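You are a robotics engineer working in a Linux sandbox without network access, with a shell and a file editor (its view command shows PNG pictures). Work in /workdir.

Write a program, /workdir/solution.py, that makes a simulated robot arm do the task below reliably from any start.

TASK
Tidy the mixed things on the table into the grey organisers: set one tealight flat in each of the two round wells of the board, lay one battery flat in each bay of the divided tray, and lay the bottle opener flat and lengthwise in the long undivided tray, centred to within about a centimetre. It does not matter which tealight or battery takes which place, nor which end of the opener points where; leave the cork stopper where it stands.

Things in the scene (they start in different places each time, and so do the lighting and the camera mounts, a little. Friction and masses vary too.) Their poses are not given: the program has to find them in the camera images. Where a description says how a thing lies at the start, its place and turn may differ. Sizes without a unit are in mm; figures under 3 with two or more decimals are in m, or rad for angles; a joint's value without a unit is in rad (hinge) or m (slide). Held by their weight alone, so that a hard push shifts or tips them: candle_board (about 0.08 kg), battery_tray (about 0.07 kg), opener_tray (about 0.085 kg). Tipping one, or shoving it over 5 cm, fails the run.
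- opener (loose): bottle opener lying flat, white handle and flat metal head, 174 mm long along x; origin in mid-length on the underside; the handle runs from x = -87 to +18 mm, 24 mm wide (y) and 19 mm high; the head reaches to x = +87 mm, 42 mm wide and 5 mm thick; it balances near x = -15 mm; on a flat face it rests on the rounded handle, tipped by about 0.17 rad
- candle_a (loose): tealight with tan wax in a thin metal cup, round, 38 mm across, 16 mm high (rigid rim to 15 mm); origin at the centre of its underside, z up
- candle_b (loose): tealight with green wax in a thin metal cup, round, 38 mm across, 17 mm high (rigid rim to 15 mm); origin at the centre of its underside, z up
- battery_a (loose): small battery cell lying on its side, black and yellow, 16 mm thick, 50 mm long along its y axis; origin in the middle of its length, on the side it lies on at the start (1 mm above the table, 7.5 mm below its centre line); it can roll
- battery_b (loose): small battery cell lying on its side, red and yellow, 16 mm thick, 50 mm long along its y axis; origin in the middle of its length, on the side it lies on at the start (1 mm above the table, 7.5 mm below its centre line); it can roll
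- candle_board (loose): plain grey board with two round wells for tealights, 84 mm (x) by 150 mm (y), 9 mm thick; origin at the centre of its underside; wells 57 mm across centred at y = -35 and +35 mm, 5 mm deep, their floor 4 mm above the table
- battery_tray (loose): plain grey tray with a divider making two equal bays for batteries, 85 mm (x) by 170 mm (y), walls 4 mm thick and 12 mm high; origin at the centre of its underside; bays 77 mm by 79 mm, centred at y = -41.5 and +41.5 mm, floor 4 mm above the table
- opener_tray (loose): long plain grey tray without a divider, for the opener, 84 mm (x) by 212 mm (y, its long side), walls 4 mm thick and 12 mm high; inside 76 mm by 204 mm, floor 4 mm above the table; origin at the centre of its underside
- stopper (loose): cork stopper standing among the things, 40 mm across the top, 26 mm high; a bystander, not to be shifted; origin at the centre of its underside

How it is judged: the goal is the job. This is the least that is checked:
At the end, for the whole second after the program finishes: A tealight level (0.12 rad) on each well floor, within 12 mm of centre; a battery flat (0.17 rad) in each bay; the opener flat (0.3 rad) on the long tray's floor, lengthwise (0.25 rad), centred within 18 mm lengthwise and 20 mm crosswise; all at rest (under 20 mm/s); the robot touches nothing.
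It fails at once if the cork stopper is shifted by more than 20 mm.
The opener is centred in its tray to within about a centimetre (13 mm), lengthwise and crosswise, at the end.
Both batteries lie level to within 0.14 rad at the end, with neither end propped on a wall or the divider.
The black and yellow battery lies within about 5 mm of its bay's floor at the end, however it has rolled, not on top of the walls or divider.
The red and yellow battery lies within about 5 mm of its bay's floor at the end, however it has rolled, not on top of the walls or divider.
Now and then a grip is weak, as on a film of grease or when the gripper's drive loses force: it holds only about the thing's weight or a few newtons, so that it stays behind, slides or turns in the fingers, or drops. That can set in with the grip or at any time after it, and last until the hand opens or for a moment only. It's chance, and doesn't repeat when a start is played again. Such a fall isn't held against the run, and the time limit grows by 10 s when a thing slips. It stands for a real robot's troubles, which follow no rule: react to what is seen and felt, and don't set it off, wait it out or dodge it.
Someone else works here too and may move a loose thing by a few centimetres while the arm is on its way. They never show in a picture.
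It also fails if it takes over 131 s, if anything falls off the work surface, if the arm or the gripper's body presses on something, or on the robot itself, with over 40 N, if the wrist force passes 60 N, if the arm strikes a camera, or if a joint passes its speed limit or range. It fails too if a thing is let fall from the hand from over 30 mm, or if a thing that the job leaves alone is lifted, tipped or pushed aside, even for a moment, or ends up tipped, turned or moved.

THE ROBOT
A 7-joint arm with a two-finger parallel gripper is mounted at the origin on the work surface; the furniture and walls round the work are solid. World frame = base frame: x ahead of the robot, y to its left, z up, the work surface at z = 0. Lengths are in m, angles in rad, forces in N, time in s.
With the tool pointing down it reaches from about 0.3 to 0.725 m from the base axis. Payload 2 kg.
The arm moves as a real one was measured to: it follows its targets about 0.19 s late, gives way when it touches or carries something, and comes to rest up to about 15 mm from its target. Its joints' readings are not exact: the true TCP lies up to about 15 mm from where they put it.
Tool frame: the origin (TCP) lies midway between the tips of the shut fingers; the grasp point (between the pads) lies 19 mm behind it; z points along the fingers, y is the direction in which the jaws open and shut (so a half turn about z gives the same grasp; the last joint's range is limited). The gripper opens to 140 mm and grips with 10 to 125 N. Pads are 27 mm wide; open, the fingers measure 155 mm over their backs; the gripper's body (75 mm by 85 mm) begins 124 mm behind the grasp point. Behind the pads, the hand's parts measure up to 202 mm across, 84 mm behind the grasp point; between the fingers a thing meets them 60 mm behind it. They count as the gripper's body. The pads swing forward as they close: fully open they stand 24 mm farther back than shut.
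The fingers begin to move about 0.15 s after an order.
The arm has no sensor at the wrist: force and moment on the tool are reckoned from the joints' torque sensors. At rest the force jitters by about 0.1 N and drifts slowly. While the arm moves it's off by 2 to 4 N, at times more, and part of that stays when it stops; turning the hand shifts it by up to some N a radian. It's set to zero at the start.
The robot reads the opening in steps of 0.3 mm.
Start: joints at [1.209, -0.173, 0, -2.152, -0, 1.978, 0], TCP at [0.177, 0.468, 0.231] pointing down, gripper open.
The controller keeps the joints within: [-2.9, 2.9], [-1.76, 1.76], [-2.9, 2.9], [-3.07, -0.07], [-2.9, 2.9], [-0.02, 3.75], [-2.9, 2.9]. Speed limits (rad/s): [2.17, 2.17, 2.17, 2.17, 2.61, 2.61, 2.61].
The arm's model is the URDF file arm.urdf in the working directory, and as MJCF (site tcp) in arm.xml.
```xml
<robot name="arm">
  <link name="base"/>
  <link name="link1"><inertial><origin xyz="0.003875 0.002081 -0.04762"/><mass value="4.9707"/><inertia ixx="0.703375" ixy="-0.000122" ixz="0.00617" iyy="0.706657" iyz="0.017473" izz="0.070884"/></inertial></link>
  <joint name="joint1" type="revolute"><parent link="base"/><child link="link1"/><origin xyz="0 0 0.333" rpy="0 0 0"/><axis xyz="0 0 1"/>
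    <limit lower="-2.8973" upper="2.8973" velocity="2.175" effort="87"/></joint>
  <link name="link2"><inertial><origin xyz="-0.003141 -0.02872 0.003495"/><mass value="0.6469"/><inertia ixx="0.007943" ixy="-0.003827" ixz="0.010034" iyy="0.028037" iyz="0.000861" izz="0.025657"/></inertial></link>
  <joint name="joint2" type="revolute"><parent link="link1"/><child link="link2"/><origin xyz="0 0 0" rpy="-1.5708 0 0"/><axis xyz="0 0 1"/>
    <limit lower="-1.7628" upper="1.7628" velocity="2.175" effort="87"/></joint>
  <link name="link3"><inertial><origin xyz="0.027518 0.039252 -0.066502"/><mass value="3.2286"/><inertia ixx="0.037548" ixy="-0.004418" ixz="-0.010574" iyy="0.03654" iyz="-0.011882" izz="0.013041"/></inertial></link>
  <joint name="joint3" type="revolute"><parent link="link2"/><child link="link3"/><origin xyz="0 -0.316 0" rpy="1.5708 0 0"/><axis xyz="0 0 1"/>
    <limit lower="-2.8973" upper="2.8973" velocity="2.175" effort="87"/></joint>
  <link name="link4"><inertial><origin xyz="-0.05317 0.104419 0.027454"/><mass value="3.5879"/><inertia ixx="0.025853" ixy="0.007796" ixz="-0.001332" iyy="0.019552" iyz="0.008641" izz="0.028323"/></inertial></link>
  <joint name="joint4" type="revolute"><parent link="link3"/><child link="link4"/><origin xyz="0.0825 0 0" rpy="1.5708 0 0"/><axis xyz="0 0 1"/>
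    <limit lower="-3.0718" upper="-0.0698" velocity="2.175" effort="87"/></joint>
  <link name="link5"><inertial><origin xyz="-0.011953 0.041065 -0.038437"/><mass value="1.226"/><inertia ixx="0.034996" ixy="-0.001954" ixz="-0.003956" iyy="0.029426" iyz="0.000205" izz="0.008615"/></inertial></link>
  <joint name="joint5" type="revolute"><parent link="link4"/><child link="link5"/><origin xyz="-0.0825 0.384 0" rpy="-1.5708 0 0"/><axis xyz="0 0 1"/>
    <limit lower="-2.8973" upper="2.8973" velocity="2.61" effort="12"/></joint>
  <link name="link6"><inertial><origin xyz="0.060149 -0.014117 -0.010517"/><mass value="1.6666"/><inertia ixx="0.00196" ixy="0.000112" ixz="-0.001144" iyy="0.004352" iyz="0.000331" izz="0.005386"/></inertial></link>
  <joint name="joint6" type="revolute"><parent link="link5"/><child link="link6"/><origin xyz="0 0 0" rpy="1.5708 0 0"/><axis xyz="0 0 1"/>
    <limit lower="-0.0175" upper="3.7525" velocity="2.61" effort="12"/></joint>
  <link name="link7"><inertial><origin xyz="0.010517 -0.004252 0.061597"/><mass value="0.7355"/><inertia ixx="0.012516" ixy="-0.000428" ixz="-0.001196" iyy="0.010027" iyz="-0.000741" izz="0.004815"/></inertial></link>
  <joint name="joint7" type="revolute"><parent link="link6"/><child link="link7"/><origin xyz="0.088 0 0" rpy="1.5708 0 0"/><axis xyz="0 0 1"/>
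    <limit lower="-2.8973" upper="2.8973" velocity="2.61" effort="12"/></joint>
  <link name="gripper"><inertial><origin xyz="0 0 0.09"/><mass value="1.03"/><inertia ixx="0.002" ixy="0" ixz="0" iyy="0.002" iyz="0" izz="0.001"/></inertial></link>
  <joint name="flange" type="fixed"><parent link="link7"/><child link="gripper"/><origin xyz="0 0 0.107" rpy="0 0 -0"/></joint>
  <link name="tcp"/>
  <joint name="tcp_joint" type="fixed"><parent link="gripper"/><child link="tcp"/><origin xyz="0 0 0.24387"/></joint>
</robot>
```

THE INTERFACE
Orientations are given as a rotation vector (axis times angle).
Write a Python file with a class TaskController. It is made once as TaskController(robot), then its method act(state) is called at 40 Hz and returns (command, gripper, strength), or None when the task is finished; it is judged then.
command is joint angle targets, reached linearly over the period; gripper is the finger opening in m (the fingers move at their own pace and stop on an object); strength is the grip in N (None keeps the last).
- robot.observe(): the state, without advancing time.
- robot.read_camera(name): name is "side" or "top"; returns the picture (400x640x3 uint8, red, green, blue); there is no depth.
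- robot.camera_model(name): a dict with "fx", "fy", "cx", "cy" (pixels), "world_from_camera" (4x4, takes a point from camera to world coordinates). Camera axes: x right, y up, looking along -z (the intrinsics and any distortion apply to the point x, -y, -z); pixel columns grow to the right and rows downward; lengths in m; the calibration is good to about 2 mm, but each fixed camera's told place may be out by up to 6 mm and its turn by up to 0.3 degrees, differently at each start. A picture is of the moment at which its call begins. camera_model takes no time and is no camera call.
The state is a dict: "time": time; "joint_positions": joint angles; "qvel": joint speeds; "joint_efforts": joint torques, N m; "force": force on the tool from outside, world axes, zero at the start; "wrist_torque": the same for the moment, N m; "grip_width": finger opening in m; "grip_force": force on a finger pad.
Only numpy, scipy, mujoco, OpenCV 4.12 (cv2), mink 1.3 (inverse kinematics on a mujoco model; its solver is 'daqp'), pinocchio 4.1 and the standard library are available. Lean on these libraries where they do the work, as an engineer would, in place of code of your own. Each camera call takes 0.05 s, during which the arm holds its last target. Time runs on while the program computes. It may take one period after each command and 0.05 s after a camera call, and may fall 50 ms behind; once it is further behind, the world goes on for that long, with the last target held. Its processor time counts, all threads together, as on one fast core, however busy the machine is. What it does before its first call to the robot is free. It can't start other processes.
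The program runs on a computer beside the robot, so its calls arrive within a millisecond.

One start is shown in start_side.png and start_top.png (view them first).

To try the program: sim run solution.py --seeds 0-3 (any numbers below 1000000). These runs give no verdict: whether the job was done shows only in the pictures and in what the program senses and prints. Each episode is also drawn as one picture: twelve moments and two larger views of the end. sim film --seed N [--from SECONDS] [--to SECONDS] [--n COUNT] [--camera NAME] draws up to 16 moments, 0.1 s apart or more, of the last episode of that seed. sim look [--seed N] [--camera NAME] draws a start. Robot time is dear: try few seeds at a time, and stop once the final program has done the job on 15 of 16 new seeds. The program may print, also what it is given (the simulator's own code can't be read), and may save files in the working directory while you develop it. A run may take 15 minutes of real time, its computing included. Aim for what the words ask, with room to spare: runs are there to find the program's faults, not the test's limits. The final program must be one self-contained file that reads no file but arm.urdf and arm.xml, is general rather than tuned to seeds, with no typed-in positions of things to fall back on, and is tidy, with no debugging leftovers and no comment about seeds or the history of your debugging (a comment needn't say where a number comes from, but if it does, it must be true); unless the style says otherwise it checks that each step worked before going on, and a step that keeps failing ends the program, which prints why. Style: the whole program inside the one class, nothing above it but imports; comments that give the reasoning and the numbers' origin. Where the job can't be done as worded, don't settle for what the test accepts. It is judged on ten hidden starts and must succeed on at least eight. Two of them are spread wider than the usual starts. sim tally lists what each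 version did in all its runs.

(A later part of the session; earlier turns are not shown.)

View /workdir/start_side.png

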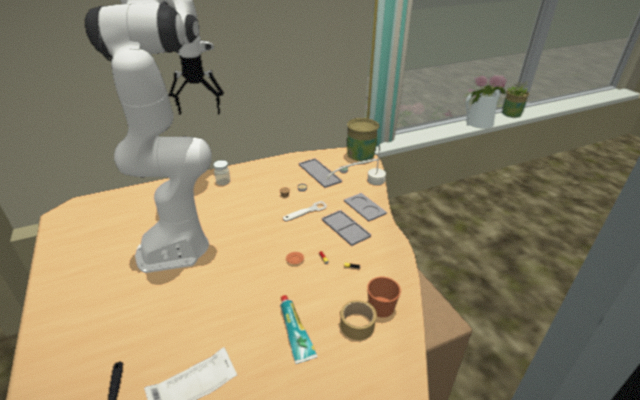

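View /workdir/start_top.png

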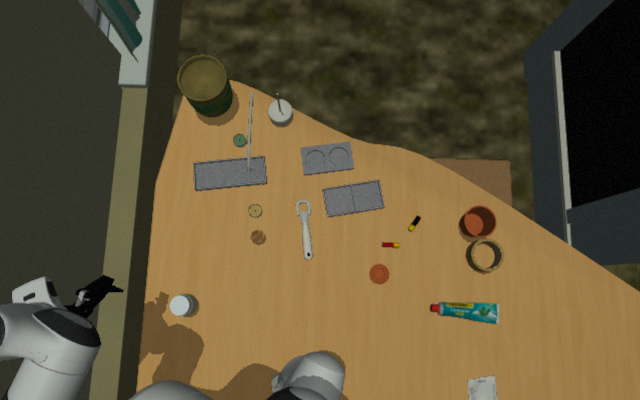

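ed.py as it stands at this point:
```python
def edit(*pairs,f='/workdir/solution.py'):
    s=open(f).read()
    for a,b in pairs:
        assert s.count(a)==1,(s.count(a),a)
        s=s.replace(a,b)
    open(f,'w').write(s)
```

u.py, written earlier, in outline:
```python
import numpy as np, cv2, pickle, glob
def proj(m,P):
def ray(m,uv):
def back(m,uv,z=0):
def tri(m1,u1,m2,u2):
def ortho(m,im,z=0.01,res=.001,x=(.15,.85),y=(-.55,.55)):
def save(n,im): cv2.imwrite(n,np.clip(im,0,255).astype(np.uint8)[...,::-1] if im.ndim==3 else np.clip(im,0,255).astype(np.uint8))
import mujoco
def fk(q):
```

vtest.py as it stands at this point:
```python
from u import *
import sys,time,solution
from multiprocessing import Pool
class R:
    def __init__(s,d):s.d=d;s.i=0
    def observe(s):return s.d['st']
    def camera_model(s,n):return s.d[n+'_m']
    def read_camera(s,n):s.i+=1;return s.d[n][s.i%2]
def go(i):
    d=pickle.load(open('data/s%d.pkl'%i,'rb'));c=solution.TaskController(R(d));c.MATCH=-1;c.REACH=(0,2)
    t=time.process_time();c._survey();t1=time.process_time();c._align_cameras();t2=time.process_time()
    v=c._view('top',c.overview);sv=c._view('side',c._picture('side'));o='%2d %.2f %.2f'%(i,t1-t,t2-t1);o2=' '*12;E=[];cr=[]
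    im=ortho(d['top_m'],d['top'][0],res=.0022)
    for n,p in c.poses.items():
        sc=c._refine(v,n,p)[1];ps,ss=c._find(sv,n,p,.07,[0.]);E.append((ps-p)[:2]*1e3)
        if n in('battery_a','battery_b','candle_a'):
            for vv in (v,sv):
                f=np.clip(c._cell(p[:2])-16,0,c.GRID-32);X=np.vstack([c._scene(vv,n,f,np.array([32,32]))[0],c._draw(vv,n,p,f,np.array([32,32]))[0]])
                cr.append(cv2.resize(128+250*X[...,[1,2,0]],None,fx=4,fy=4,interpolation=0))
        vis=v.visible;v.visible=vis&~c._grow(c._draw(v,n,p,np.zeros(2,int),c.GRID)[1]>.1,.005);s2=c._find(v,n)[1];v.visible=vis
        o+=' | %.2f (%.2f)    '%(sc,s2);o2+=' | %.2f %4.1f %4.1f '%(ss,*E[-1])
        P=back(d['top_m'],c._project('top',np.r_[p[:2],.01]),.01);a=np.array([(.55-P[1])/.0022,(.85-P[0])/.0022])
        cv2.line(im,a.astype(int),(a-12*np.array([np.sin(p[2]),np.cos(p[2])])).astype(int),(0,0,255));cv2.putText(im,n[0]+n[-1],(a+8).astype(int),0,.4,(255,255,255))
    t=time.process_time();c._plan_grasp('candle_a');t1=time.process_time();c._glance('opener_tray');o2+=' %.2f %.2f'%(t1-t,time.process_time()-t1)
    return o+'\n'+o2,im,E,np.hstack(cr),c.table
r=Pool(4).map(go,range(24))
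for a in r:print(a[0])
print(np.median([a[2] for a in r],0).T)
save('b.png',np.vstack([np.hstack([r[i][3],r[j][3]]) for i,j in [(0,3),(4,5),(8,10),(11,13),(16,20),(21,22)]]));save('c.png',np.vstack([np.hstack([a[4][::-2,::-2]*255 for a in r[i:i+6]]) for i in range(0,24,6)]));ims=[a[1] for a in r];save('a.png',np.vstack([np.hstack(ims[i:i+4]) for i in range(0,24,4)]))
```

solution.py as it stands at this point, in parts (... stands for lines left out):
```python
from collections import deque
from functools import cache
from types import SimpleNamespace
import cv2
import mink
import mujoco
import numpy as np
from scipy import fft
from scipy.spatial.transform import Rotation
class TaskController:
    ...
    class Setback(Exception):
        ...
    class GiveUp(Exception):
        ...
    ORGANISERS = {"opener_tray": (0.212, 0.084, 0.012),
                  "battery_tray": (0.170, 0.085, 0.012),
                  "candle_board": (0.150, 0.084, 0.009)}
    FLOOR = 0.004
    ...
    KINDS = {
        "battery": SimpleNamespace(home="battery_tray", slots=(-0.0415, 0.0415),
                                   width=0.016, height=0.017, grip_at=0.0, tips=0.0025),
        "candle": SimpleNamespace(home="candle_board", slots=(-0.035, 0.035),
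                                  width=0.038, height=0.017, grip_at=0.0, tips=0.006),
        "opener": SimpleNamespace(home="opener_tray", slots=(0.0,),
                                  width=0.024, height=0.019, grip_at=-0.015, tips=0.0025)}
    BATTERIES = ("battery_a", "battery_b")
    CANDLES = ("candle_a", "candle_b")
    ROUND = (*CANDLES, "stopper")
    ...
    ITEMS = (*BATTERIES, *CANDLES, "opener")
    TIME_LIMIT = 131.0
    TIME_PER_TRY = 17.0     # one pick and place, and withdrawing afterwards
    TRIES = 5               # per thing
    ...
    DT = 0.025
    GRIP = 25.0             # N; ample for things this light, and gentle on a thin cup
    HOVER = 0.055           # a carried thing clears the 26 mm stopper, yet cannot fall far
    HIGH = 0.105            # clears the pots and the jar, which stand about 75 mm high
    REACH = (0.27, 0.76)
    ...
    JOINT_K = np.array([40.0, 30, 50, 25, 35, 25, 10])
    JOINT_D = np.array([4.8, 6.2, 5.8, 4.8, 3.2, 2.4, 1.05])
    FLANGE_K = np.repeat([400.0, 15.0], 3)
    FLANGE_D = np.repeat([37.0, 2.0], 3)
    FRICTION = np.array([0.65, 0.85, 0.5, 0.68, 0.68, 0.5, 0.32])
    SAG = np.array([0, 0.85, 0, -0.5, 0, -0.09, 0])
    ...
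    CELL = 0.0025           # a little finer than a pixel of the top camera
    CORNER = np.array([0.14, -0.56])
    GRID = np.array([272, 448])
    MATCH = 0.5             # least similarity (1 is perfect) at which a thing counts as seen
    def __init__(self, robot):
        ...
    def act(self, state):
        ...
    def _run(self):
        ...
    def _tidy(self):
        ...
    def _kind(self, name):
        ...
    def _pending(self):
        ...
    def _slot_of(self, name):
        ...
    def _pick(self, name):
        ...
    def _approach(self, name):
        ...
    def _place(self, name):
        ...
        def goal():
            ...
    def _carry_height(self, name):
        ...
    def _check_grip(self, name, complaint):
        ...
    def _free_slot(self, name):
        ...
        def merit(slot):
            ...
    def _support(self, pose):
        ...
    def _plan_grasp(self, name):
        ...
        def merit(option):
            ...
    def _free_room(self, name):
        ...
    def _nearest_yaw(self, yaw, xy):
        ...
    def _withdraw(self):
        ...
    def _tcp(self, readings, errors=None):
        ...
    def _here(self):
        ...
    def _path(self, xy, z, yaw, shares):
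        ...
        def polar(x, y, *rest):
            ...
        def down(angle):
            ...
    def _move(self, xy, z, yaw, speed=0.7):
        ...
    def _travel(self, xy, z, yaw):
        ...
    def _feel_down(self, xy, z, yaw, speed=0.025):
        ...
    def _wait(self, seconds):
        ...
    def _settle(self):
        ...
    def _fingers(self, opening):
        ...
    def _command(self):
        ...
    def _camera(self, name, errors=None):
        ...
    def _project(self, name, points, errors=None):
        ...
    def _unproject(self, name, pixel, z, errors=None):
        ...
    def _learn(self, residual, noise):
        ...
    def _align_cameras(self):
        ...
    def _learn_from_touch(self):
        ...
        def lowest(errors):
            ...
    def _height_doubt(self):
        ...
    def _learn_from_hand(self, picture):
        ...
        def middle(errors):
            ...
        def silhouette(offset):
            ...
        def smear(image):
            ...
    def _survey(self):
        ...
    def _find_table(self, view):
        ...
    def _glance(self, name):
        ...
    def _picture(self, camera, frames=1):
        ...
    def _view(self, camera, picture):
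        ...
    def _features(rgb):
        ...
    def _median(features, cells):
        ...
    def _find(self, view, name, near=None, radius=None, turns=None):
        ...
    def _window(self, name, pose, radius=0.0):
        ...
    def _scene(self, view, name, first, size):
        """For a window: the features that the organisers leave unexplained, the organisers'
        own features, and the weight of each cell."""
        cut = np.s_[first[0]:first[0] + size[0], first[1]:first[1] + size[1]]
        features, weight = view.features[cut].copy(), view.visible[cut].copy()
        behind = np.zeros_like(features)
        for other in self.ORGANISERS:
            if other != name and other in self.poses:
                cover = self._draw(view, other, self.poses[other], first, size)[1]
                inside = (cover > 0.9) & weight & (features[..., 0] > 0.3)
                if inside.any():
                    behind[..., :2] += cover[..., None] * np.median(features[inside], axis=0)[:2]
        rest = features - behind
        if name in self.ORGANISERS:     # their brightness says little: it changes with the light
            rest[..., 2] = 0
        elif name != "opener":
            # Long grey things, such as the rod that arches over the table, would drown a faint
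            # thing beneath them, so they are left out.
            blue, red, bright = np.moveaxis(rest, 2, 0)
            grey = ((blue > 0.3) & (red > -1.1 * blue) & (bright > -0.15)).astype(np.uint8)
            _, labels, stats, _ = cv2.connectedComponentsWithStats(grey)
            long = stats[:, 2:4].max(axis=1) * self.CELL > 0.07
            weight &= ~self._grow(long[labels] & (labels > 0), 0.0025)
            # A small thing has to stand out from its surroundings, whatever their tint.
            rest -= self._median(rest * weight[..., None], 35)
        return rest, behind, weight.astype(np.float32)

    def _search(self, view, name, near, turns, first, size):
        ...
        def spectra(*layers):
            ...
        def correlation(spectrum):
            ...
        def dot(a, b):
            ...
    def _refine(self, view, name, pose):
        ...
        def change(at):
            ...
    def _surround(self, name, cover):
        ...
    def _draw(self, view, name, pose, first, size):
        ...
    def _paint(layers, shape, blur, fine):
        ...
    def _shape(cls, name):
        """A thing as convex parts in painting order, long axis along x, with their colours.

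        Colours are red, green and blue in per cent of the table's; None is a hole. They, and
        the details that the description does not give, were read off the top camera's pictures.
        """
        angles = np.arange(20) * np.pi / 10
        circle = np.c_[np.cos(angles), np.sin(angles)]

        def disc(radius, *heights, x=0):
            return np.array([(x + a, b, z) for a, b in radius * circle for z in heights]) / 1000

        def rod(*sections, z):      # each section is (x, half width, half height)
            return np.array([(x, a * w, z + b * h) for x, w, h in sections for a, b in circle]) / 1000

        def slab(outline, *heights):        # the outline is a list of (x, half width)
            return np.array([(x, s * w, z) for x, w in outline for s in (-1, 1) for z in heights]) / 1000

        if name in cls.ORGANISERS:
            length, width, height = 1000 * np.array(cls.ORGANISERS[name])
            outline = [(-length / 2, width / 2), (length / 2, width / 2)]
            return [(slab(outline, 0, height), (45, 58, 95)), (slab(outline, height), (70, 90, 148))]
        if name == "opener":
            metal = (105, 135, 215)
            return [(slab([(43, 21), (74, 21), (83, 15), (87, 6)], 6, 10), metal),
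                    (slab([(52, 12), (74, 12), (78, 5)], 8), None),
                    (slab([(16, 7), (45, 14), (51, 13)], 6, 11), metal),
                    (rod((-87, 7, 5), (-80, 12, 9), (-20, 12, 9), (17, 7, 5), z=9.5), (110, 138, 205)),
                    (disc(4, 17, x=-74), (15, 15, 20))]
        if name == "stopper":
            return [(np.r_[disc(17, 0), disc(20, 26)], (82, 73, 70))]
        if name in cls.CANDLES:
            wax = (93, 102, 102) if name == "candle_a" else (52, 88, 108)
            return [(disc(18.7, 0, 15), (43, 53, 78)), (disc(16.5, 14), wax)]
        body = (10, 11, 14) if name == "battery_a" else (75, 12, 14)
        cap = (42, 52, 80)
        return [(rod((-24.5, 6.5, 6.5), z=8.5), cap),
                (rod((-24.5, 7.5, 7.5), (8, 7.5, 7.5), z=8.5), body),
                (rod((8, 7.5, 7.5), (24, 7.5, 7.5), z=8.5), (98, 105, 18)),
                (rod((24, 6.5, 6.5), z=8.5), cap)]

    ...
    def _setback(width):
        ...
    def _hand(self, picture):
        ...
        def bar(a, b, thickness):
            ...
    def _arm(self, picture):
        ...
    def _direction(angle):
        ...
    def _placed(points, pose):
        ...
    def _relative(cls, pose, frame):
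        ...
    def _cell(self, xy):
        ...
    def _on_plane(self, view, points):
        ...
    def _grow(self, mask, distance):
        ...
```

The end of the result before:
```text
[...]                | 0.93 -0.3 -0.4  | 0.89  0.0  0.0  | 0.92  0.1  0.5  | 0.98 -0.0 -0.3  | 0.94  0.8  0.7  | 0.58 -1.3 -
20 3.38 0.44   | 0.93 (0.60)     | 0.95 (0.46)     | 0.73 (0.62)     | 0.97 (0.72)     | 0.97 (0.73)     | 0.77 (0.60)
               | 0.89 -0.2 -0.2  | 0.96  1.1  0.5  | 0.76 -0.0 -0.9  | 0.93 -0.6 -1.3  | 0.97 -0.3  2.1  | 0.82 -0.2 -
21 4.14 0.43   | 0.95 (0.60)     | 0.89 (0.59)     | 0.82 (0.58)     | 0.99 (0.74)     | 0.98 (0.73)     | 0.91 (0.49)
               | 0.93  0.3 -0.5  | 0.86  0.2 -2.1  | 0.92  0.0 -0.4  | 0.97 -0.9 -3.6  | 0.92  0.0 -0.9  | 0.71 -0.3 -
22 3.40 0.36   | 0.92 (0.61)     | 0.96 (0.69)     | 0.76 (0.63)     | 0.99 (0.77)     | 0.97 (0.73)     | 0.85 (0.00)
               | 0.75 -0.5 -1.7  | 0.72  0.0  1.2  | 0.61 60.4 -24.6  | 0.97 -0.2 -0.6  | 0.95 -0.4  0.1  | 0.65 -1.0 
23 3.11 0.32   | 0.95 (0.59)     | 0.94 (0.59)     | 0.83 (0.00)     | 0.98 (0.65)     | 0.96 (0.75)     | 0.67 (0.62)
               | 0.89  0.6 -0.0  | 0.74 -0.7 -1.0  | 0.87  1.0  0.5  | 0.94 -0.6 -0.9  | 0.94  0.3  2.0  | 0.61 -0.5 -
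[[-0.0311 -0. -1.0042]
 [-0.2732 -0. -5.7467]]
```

```bash
cd /workdir; cat > vt2.py <<'E'
exec(open('vtest.py').read().split('def go')[0])
def go(i):
    d=pickle.load(open('data/s%d.pkl'%i,'rb'));c=solution.TaskController(R(d));c.MATCH=-1;c._survey()
    v=c._view('top',c.overview);n='candle_a';o='%2d'%i;cr=[]
    for k in range(4):
        q=c._search(v,n,np.array([.48,0,0]),[0.],np.zeros(2,int),c.GRID);p,s=c._refine(v,n,q);o+=' | %.2f %.3f %.3f'%(s,*p[:2])
        a=c._cell(q[:2]);c.table[max(0,a[0]-10):a[0]+10,max(0,a[1]-10):a[1]+10]=0
        X=c._scene(v,n,np.zeros(2,int),c.GRID);f=np.clip(a-16,0,c.GRID-32);X=((128+400*X[0][...,[1,2,0]])*X[2][...,None])[f[0]:f[0]+32,f[1]:f[1]+32]
        cr.append(cv2.resize(X,None,fx=4,fy=4,interpolation=0))
    return o,np.hstack(cr)
r=Pool(4).map(go,range(24))
for a in r:print(a[0])
save('a.png',np.vstack([np.hstack([a[1] for a in r[i:i+3]]) for i in range(0,24,3)]))
E
OMP_NUM_THREADS=1 python3 vt2.py
```

View /workdir/a.png

```text
 0 | 0.91 0.431 0.353 | 0.78 0.758 0.093 | 0.00 0.797 0.074 | 0.33 0.599 0.173
 1 | 0.86 0.443 -0.212 | 0.74 0.749 0.103 | 0.00 0.800 0.106 | 0.48 0.364 -0.254
 2 | 0.77 0.486 -0.171 | 0.71 0.760 0.101 | 0.00 0.198 0.336 | 0.07 0.798 0.077
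 3 | 0.85 0.411 -0.132 | 0.00 0.759 0.084 | 0.00 0.758 0.106 | 0.00 0.797 0.074
 4 | 0.73 0.443 -0.230 | 0.51 0.141 0.190 | 0.24 0.565 -0.088 | 0.33 0.648 -0.100
 5 | 0.68 0.523 0.373 | 0.65 0.752 0.100 | 0.49 0.417 0.222 | 0.44 0.662 -0.352
 6 | 0.71 0.466 -0.184 | 0.49 0.478 -0.072 | 0.40 0.685 0.047 | 0.65 0.761 0.086
 7 | 0.88 0.523 0.396 | 0.67 0.757 0.095 | 0.12 0.798 0.079 | 0.39 0.670 -0.442
 8 | 0.72 0.375 -0.286 | 0.70 0.754 0.095 | 0.47 0.142 0.402 | 0.50 0.460 -0.229
 9 | 0.85 0.464 -0.351 | 0.64 0.767 0.089 | 0.44 0.701 0.127 | 0.63 0.762 0.110
10 | 0.90 0.470 0.355 | 0.00 0.212 0.342 | 0.00 0.797 0.081 | 0.00 0.803 0.108
11 | 0.76 0.489 -0.302 | 0.00 0.747 0.107 | 0.45 0.674 0.038 | 0.32 0.674 0.103
12 | 0.88 0.477 -0.328 | 0.46 0.613 0.192 | 0.68 0.759 0.092 | 0.33 0.464 0.162
13 | 0.92 0.445 0.392 | 0.00 0.759 0.110 | 0.00 0.762 0.090 | 0.55 0.809 0.272
14 | 0.87 0.491 -0.159 | 0.00 0.204 0.341 | 0.00 0.805 0.103 | 0.00 0.752 0.116
15 | 0.66 0.326 -0.290 | 0.70 0.757 0.094 | 0.51 0.488 -0.279 | 0.50 0.806 0.274
16 | 0.71 0.507 -0.251 | 0.43 0.462 0.145 | 0.00 0.797 0.085 | 0.62 0.754 0.086
17 | 0.83 0.355 0.330 | 0.74 0.753 0.089 | 0.58 0.630 0.221 | 0.73 0.748 0.111
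18 | 0.87 0.516 -0.053 | 0.00 0.755 0.100 | 0.00 0.807 0.109 | 0.40 0.644 0.214
19 | 0.87 0.512 -0.283 | 0.00 0.757 0.115 | 0.00 0.807 0.112 | 0.00 0.798 0.086
20 | 0.75 0.336 -0.288 | 0.62 0.479 -0.385 | 0.57 0.453 -0.398 | 0.00 0.795 0.076
21 | 0.82 0.460 -0.033 | 0.00 0.767 0.093 | 0.58 0.805 0.280 | 0.44 0.780 0.325
22 | 0.76 0.448 -0.382 | 0.63 0.754 0.096 | 0.40 0.702 -0.145 | 0.45 0.664 -0.355
23 | 0.81 0.387 -0.324 | 0.00 0.798 0.074 | 0.00 0.191 0.340 | 0.54 0.383 -0.549
```

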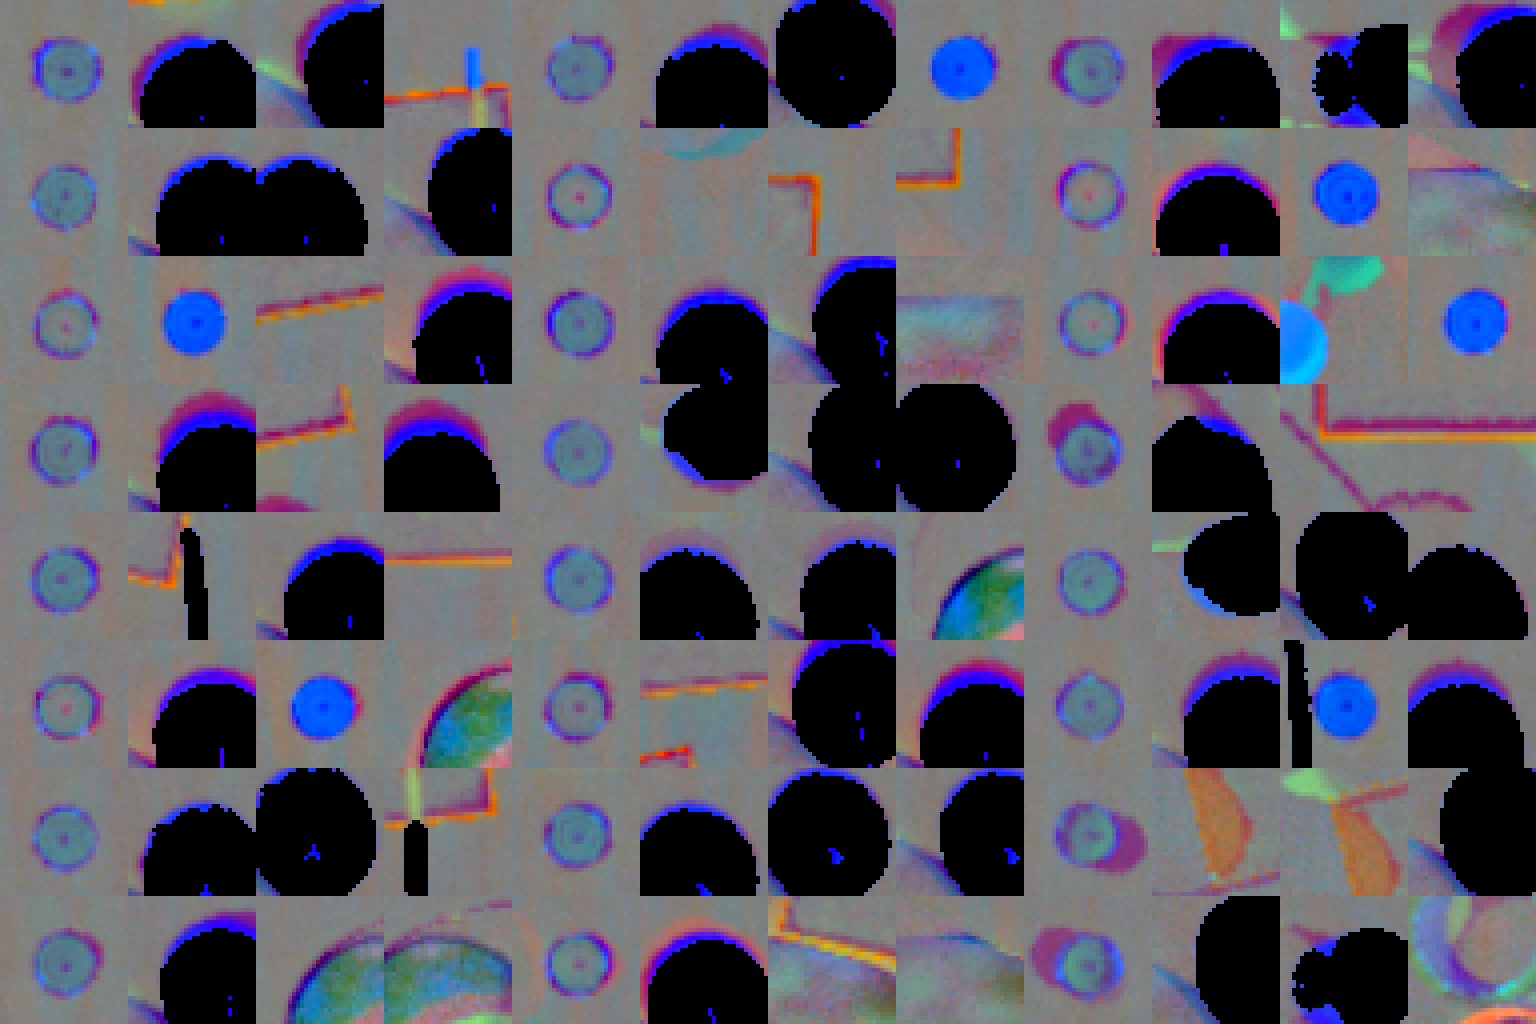

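```bash
cd /workdir; python3 - <<'E'
from ed import edit
edit(('''            long = stats[:, 2:4].max(axis=1) * self.CELL > 0.07
''','''            length = stats[:, 2:4].max(axis=1)
            long = (length * self.CELL > 0.06) & (stats[:, cv2.CC_STAT_AREA] < 0.4 * length ** 2)
'''),("# Long grey things, such as the rod that arches over the table, would drown a faint\n            # thing beneath","# Long thin grey things, such as the rod that arches over the table, would drown a\n            # faint thing beneath"),
("(93, 102, 102)","(96, 102, 102)"))
E
cat > dev_tail.py <<'E'

import pickle as _pk, time as _tm
_Base=TaskController
class TaskController(_Base):
    def __init__(s,r):
        s.log=[];s.pics=[];s.txt=[];s.ev=[];super().__init__(r)
        s.fn='data/run_%d.pkl'%int(abs(s.cameras['top']['world_from_camera'][0,3])*1e7);print(s.fn)
    def say(s,*a): s.txt.append('%.1f '%s.state['time']+' '.join(str(np.round(x,2)) if not isinstance(x,str) else x for x in a))
    def dump(s): _pk.dump(dict(log=s.log,pics=s.pics,txt=s.txt,ev=s.ev,top_m=s.cameras['top'],side_m=s.cameras['side'],errors=s.errors,poses=s.poses),open(s.fn,'wb'))
    def act(s,st):
        try:o=super().act(st)
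        except Exception: s.dump();raise
        if o is None:
            for n in s.ITEMS:
                if n in s.poses:
                    k=s._kind(n);a,b,t=s._relative(s.poses[n],s.poses[k.home]);a-=min(k.slots,key=lambda x:abs(a-x))
                    print('%s(%.1f %.1f %.2f)'%(n[0]+n[-1],a*1e3,b*1e3,np.sin(t)*(n[0]!='c')),end=' ')
            print();s.dump()
        else: s.log.append((st,o[0],o[1],s.reference[-5],s.errors))
        return o
    def _picture(s,c,frames=1):
        p=super()._picture(c,frames);s.pics.append(dict(c=c,t=s.state['time'],rgb=p.rgb.astype(np.uint8),q=p.joints,w=p.width,errors=s.errors,poses={k:v.copy() for k,v in s.poses.items()}));return p
    def _learn(s,res,noise):
        v=res(s.errors);ok=super()._learn(res,noise);s.say('   learn',v*(1e3 if len(v)==1 else 1),'' if ok else 'REFUSED');return ok
    def _find(s,v,n,near=None,radius=None,turns=None):
        p,sc=super()._find(v,n,near,radius,turns);s.say('   find','top' if v.eye[2]>1.1 else 'side',n,sc,p if near is None else (p-near)*[1e3,1e3,1]);return p,sc
    def _glance(s,n):
        r=super()._glance(n);s.say(' glance',n,r,'miss',(s._tcp(s.state['joint_positions'])[0]-s._here()[:3])*1e3)
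        if r!='there':print('%.1f'%s.state['time'],n,r)
        return r
    def _fingers(s,o):
        yield from super()._fingers(o)
        s.say('fingers',o*1e3,s.state['grip_width']*1e3,s.state['grip_force'],s._tcp(s.state['joint_positions'])[0]*1e3,s.state['force']);s.ev.append((o,s.state,s.cur))
    def _pick(s,n):
        s.cur=n;s.say('PICK',n);yield from super()._pick(n)
E
cat > go.sh <<'E'
cat solution.py dev_tail.py $2 > dev.py; sim run dev.py --seeds $1 > out.txt; awk '/^seed [0-9]+:/{s=$2; sub(":","",s)} /data\/run_/{system("mv "$1" data/r"s".pkl")}' out.txt; grep -v -e 'printed:' -e data/run out.txt | sed 's/(forces smoothed.*limit)//'
E
cat > show.py <<'E'
from u import *
import sys
d=pickle.load(open('data/r%s.pkl'%sys.argv[1],'rb'));a,b=map(float,sys.argv[2:4]) if len(sys.argv)>2 else (0,999)
print('\n'.join(x for x in d['txt'] if a<=float(x.split()[0])<=b))
L=[l for l in d['log'] if a<=l[0]['time']<=b];t=[l[0]['time'] for l in L]
p=np.array([fk(l[0]['joint_positions']+l[4][:7])[0] for l in L]);r=np.array([fk(l[3]+l[4][:7])[0] for l in L])
plot(t,[('z',np.minimum(p[:,2],.12)),('err',np.clip((p-r)*1e3,-8,8)),('F',[l[0]['force'] for l in L]),('w',[(min(.07,l[0]['grip_width']),l[2]) for l in L]),('gf',[l[0]['grip_force'] for l in L]),('qv',[l[0]['qvel'] for l in L])])
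E
time sh go.sh 1; python3 show.py 1
```

View /workdir/a.png

```text
seed 1: ran (81.29 s, 3.32 s of it while the program computed)
  peaks : {'wrist_N': 9.58, 'joint_speed': 0.62}
    21.0 battery_b unseen
    76.8 battery_a moved
    76.8 s, battery_a: it was moved from under the hand; looking again.
    Done: all five things were seen in their places.
    ba(-1.2 3.0 -0.03) bb(-5.6 3.1 0.01) ca(0.3 4.3 0.00) cb(0.8 4.9 0.00) or(-4.5 3.1 0.01) 
seed 1 drawn, picture: /workdir/pics/film_26_1.png
1 run
0.0    find top opener_tray 0.99 [0.43 0.24 1.59]
0.0    find top battery_tray 0.99 [ 0.59 -0.19  1.53]
0.0    find top candle_board 0.98 [0.61 0.11 1.79]
0.0    find top battery_a 0.95 [0.33 0.31 5.04]
0.0    find top battery_b 0.94 [0.59 0.27 2.96]
0.0    find top candle_a 0.85 [ 0.44 -0.21  0.  ]
0.0    find top candle_b 0.99 [ 0.36 -0.25  0.  ]
0.0    find top opener 0.97 [ 0.51 -0.07  3.28]
0.0    find top stopper 0.95 [0.33 0.2  0.  ]
0.0    find side opener_tray 0.98 [ 5.660e+00 -1.656e+01 -1.000e-02]
0.0    learn [-2.74 -1.7 ] 
0.0    find side battery_tray 0.98 [ 0.29 -1.95 -0.01]
0.0    learn [-0.36 -0.31] 
0.0    find side candle_board 0.98 [ 0.42  2.13 -0.  ]
0.0    learn [0.14 0.3 ] 
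0.0    find side battery_a 0.84 [-0.65  0.44 -0.05]
0.0    learn [0.18 0.02] 
0.0    find side battery_b 0.82 [0.08 0.27 0.02]
0.0    learn [0.01 0.03] 
0.0    find side candle_a 0.93 [1.31 0.84 0.  ]
0.0    learn [-0.25  0.28] 
0.0    find side candle_b 0.99 [-0.23 -0.01  0.  ]
0.0    learn [ 0.07 -0.02] 
0.0    find side opener 0.92 [-0.05 -0.59 -0.02]
0.0    learn [-0.06 -0.1 ] 
0.0 PICK battery_a
4.7    learn [ 1.48 -0.61] 
4.7    find side battery_a 0.79 [ 0.2   2.06 -0.04]
4.7  glance battery_a there miss [ 1.45  0.04 -1.49]
5.8    learn [ 0.02 -0.11] 
5.8    find side battery_a 0.76 [-0.48  4.18  0.09]
5.8  glance battery_a there miss [-1.42 -0.12 -1.12]
7.0    learn [3.58] 
8.4 fingers 0.0 14.84 26.67 [334.95 300.64   2.14] [1.05 2.26 0.51]
12.6    learn [0.45 0.87] 
12.6    find side battery_tray 0.97 [ 0.21 -0.71 -0.02]
12.6  glance battery_tray there miss [ 0.79 -0.07 -2.12]
14.1    learn [ 0.09 -0.03] 
14.1    find side battery_tray 0.97 [ 0.24 -0.28 -0.02]
14.1  glance battery_tray there miss [-0.24  0.06 -0.93]
15.7 fingers 26.84 26.88 0.0 [ 596.39 -248.26    6.22] [ 0.72  1.22 -0.96]
16.3 PICK battery_b
19.9    learn [-0.02 -0.32] 
19.9    find side battery_b 0.71 [-0.97 -0.91  0.07]
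19.9  glance battery_b there miss [ 0.79 -0.53 -1.68]
21.0    learn [-0.06 -0.5 ] 
21.0    find side battery_b 0.0 [-0.09  3.14  0.16]
21.0  glance battery_b unseen miss [-1.82 -1.33 -0.24]
22.3    learn [0.55] 
23.6 fingers 0.0 14.84 27.31 [591.82 255.82   2.01] [-3.76  1.93  0.31]
27.0    learn [ 0.08 -0.04] 
27.0    find side battery_tray 0.93 [-0.61 -0.2   0.  ]
27.0  glance battery_tray there miss [ 0.81 -0.95 -0.76]
28.2    learn [ 0.07 -0.2 ] 
28.2    find side battery_tray 0.92 [-0.5  0.1 -0. ]
28.2  glance battery_tray there miss [-0.59  0.04 -0.64]
29.8 fingers 26.84 26.88 0.0 [ 599.9  -164.93    5.52] [-4.59  6.25  0.02]
30.4 PICK candle_a
32.0    learn [ 0.14 -0.2 ] 
32.0    find side candle_a 0.8 [1.42 0.41 0.  ]
32.0  glance candle_a there miss [-0.83 -0.31 -1.58]
33.1    learn [ 0.07 -0.15] 
33.1    find side candle_a 0.8 [1.32 0.74 0.  ]
33.1  glance candle_a there miss [-0.01 -0.35 -1.99]
34.4    learn [-0.19] 
35.7 fingers 0.0 35.56 24.62 [ 446.97 -225.27    5.86] [-4.28  6.25  0.1 ]
38.9    learn [-0.05  0.07] 
38.9    find side candle_board 0.97 [-0.02  2.15  0.  ]
38.9  glance candle_board there miss [ 0.56  0.38 -2.04]
40.4    learn [-0.03  0.06] 
40.4    find side candle_board 0.97 [0.07 1.66 0.  ]
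40.4  glance candle_board there miss [-0.03  0.31 -0.99]
41.9 fingers 47.56 47.6 0.0 [601.62 130.15   9.21] [-6.36  4.97  1.15]
42.5 PICK candle_b
44.5    learn [ 0.08 -0.03] 
44.5    find side candle_b 0.95 [-0.11 -0.57  0.  ]
44.5  glance candle_b there miss [-0.77  0.12 -1.66]
45.7    learn [ 0.08 -0.11] 
45.7    find side candle_b 0.95 [-0.13 -0.78  0.  ]
45.7  glance candle_b there miss [ 0.   -0.41 -1.43]
46.9    learn [-0.1] 
48.3 fingers 0.0 35.56 24.58 [ 367.12 -266.11    5.76] [-2.43  6.07 -0.28]
51.6    learn [-0.04  0.17] 
51.6    find side candle_board 0.94 [0.31 0.77 0.  ]
51.6  glance candle_board there miss [ 0.53  0.02 -2.03]
53.0    learn [-0.    0.26] 
53.0    find side candle_board 0.95 [0.1  0.71 0.  ]
53.0  glance candle_board there miss [ 0.01  0.05 -1.04]
54.6 fingers 47.56 47.6 0.0 [617.1   61.36   9.14] [-6.11  5.43 -0.9 ]
55.1 PICK opener
57.9    learn [-0.03 -0.26] 
57.9    find side opener 0.93 [ 0.16 -0.38 -0.02]
57.9  glance opener there miss [ 0.99 -0.16 -0.95]
58.9    learn [ 0.03 -0.25] 
58.9    find side opener 0.93 [ 0.05 -0.52 -0.03]
58.9  glance opener there miss [-0.87  0.15 -0.43]
60.2    learn [0.19] 
61.5 fingers 0.0 20.16 25.6 [528.45 -82.85   1.45] [-5.21 -1.29 -1.54]
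65.1    learn [0.08 0.29] 
65.1    find side opener_tray 0.97 [ 0.52  0.93 -0.01]
65.1  glance opener_tray there miss [ 0.21  0.02 -0.85]
67.5    learn [-0.    0.35] 
67.5    find side opener_tray 0.97 [ 0.32  1.66 -0.01]
67.5  glance opener_tray there miss [ 0.29  0.51 -1.4 ]
69.1 fingers 32.16 32.2 0.0 [429.7  241.56   5.18] [0.83 0.52 0.3 ]
71.7    find top opener_tray 0.99 [ 0.01 -0.13  0.  ]
71.7    find top battery_tray 0.71 [0.16 0.01 0.  ]
71.7    find top battery_tray 0.71 [ 0.6  -0.21  1.53]
71.7    find top candle_board 0.93 [-0.03  0.03  0.  ]
71.7    find top battery_a 0.82 [ -2.87 -31.02   0.07]
71.7    find top battery_b 0.77 [ -3.48 -20.61   0.03]
71.7    find top candle_a 0.96 [-4.36 -0.6   0.  ]
71.7    find top candle_b 0.9 [-4.83 -0.27  0.  ]
71.7    find top opener 0.87 [-3.13 -4.82 -0.01]
71.7    find top stopper 0.95 [-0.12  0.33  0.  ]
71.7 PICK battery_a
75.6    learn [ 0.04 -0.52] 
75.6    find side battery_a 0.64 [-2.1   4.13 -0.19]
75.6  glance battery_a there miss [ 0.99 -0.33 -1.31]
76.8    learn [ 0.1  -0.38] 
76.8    find side battery_a 0.6 [  2.56 106.22  -0.14]
76.8  glance battery_a moved miss [-1.38  0.91 -0.56]
79.0    find top opener_tray 0.99 [-0.03 -0.02  0.  ]
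79.0    find top battery_tray 0.71 [ 0.01 -0.01 -0.  ]
79.0    find top battery_tray 0.71 [ 0.6  -0.21  1.53]
79.0    find top candle_board 0.93 [0.05 0.04 0.  ]
79.0    find top battery_a 0.66 [1.02 1.38 0.07]
79.0    find top battery_a 0.96 [ 0.59 -0.25  4.7 ]
79.0    find top battery_b 0.75 [-0.07  0.07 -0.02]
79.0    find top battery_b 0.97 [ 0.6  -0.17  1.54]
79.0    find top candle_a 0.96 [ 0.01 -0.    0.  ]
79.0    find top candle_b 0.9 [-0.03  0.02  0.  ]
79.0    find top opener 0.87 [0.08 0.15 0.  ]
79.0    find top stopper 0.94 [ 0.05 -0.2   0.  ]

real	3m0.393s
user	0m0.058s
sys	0m0.018s
```

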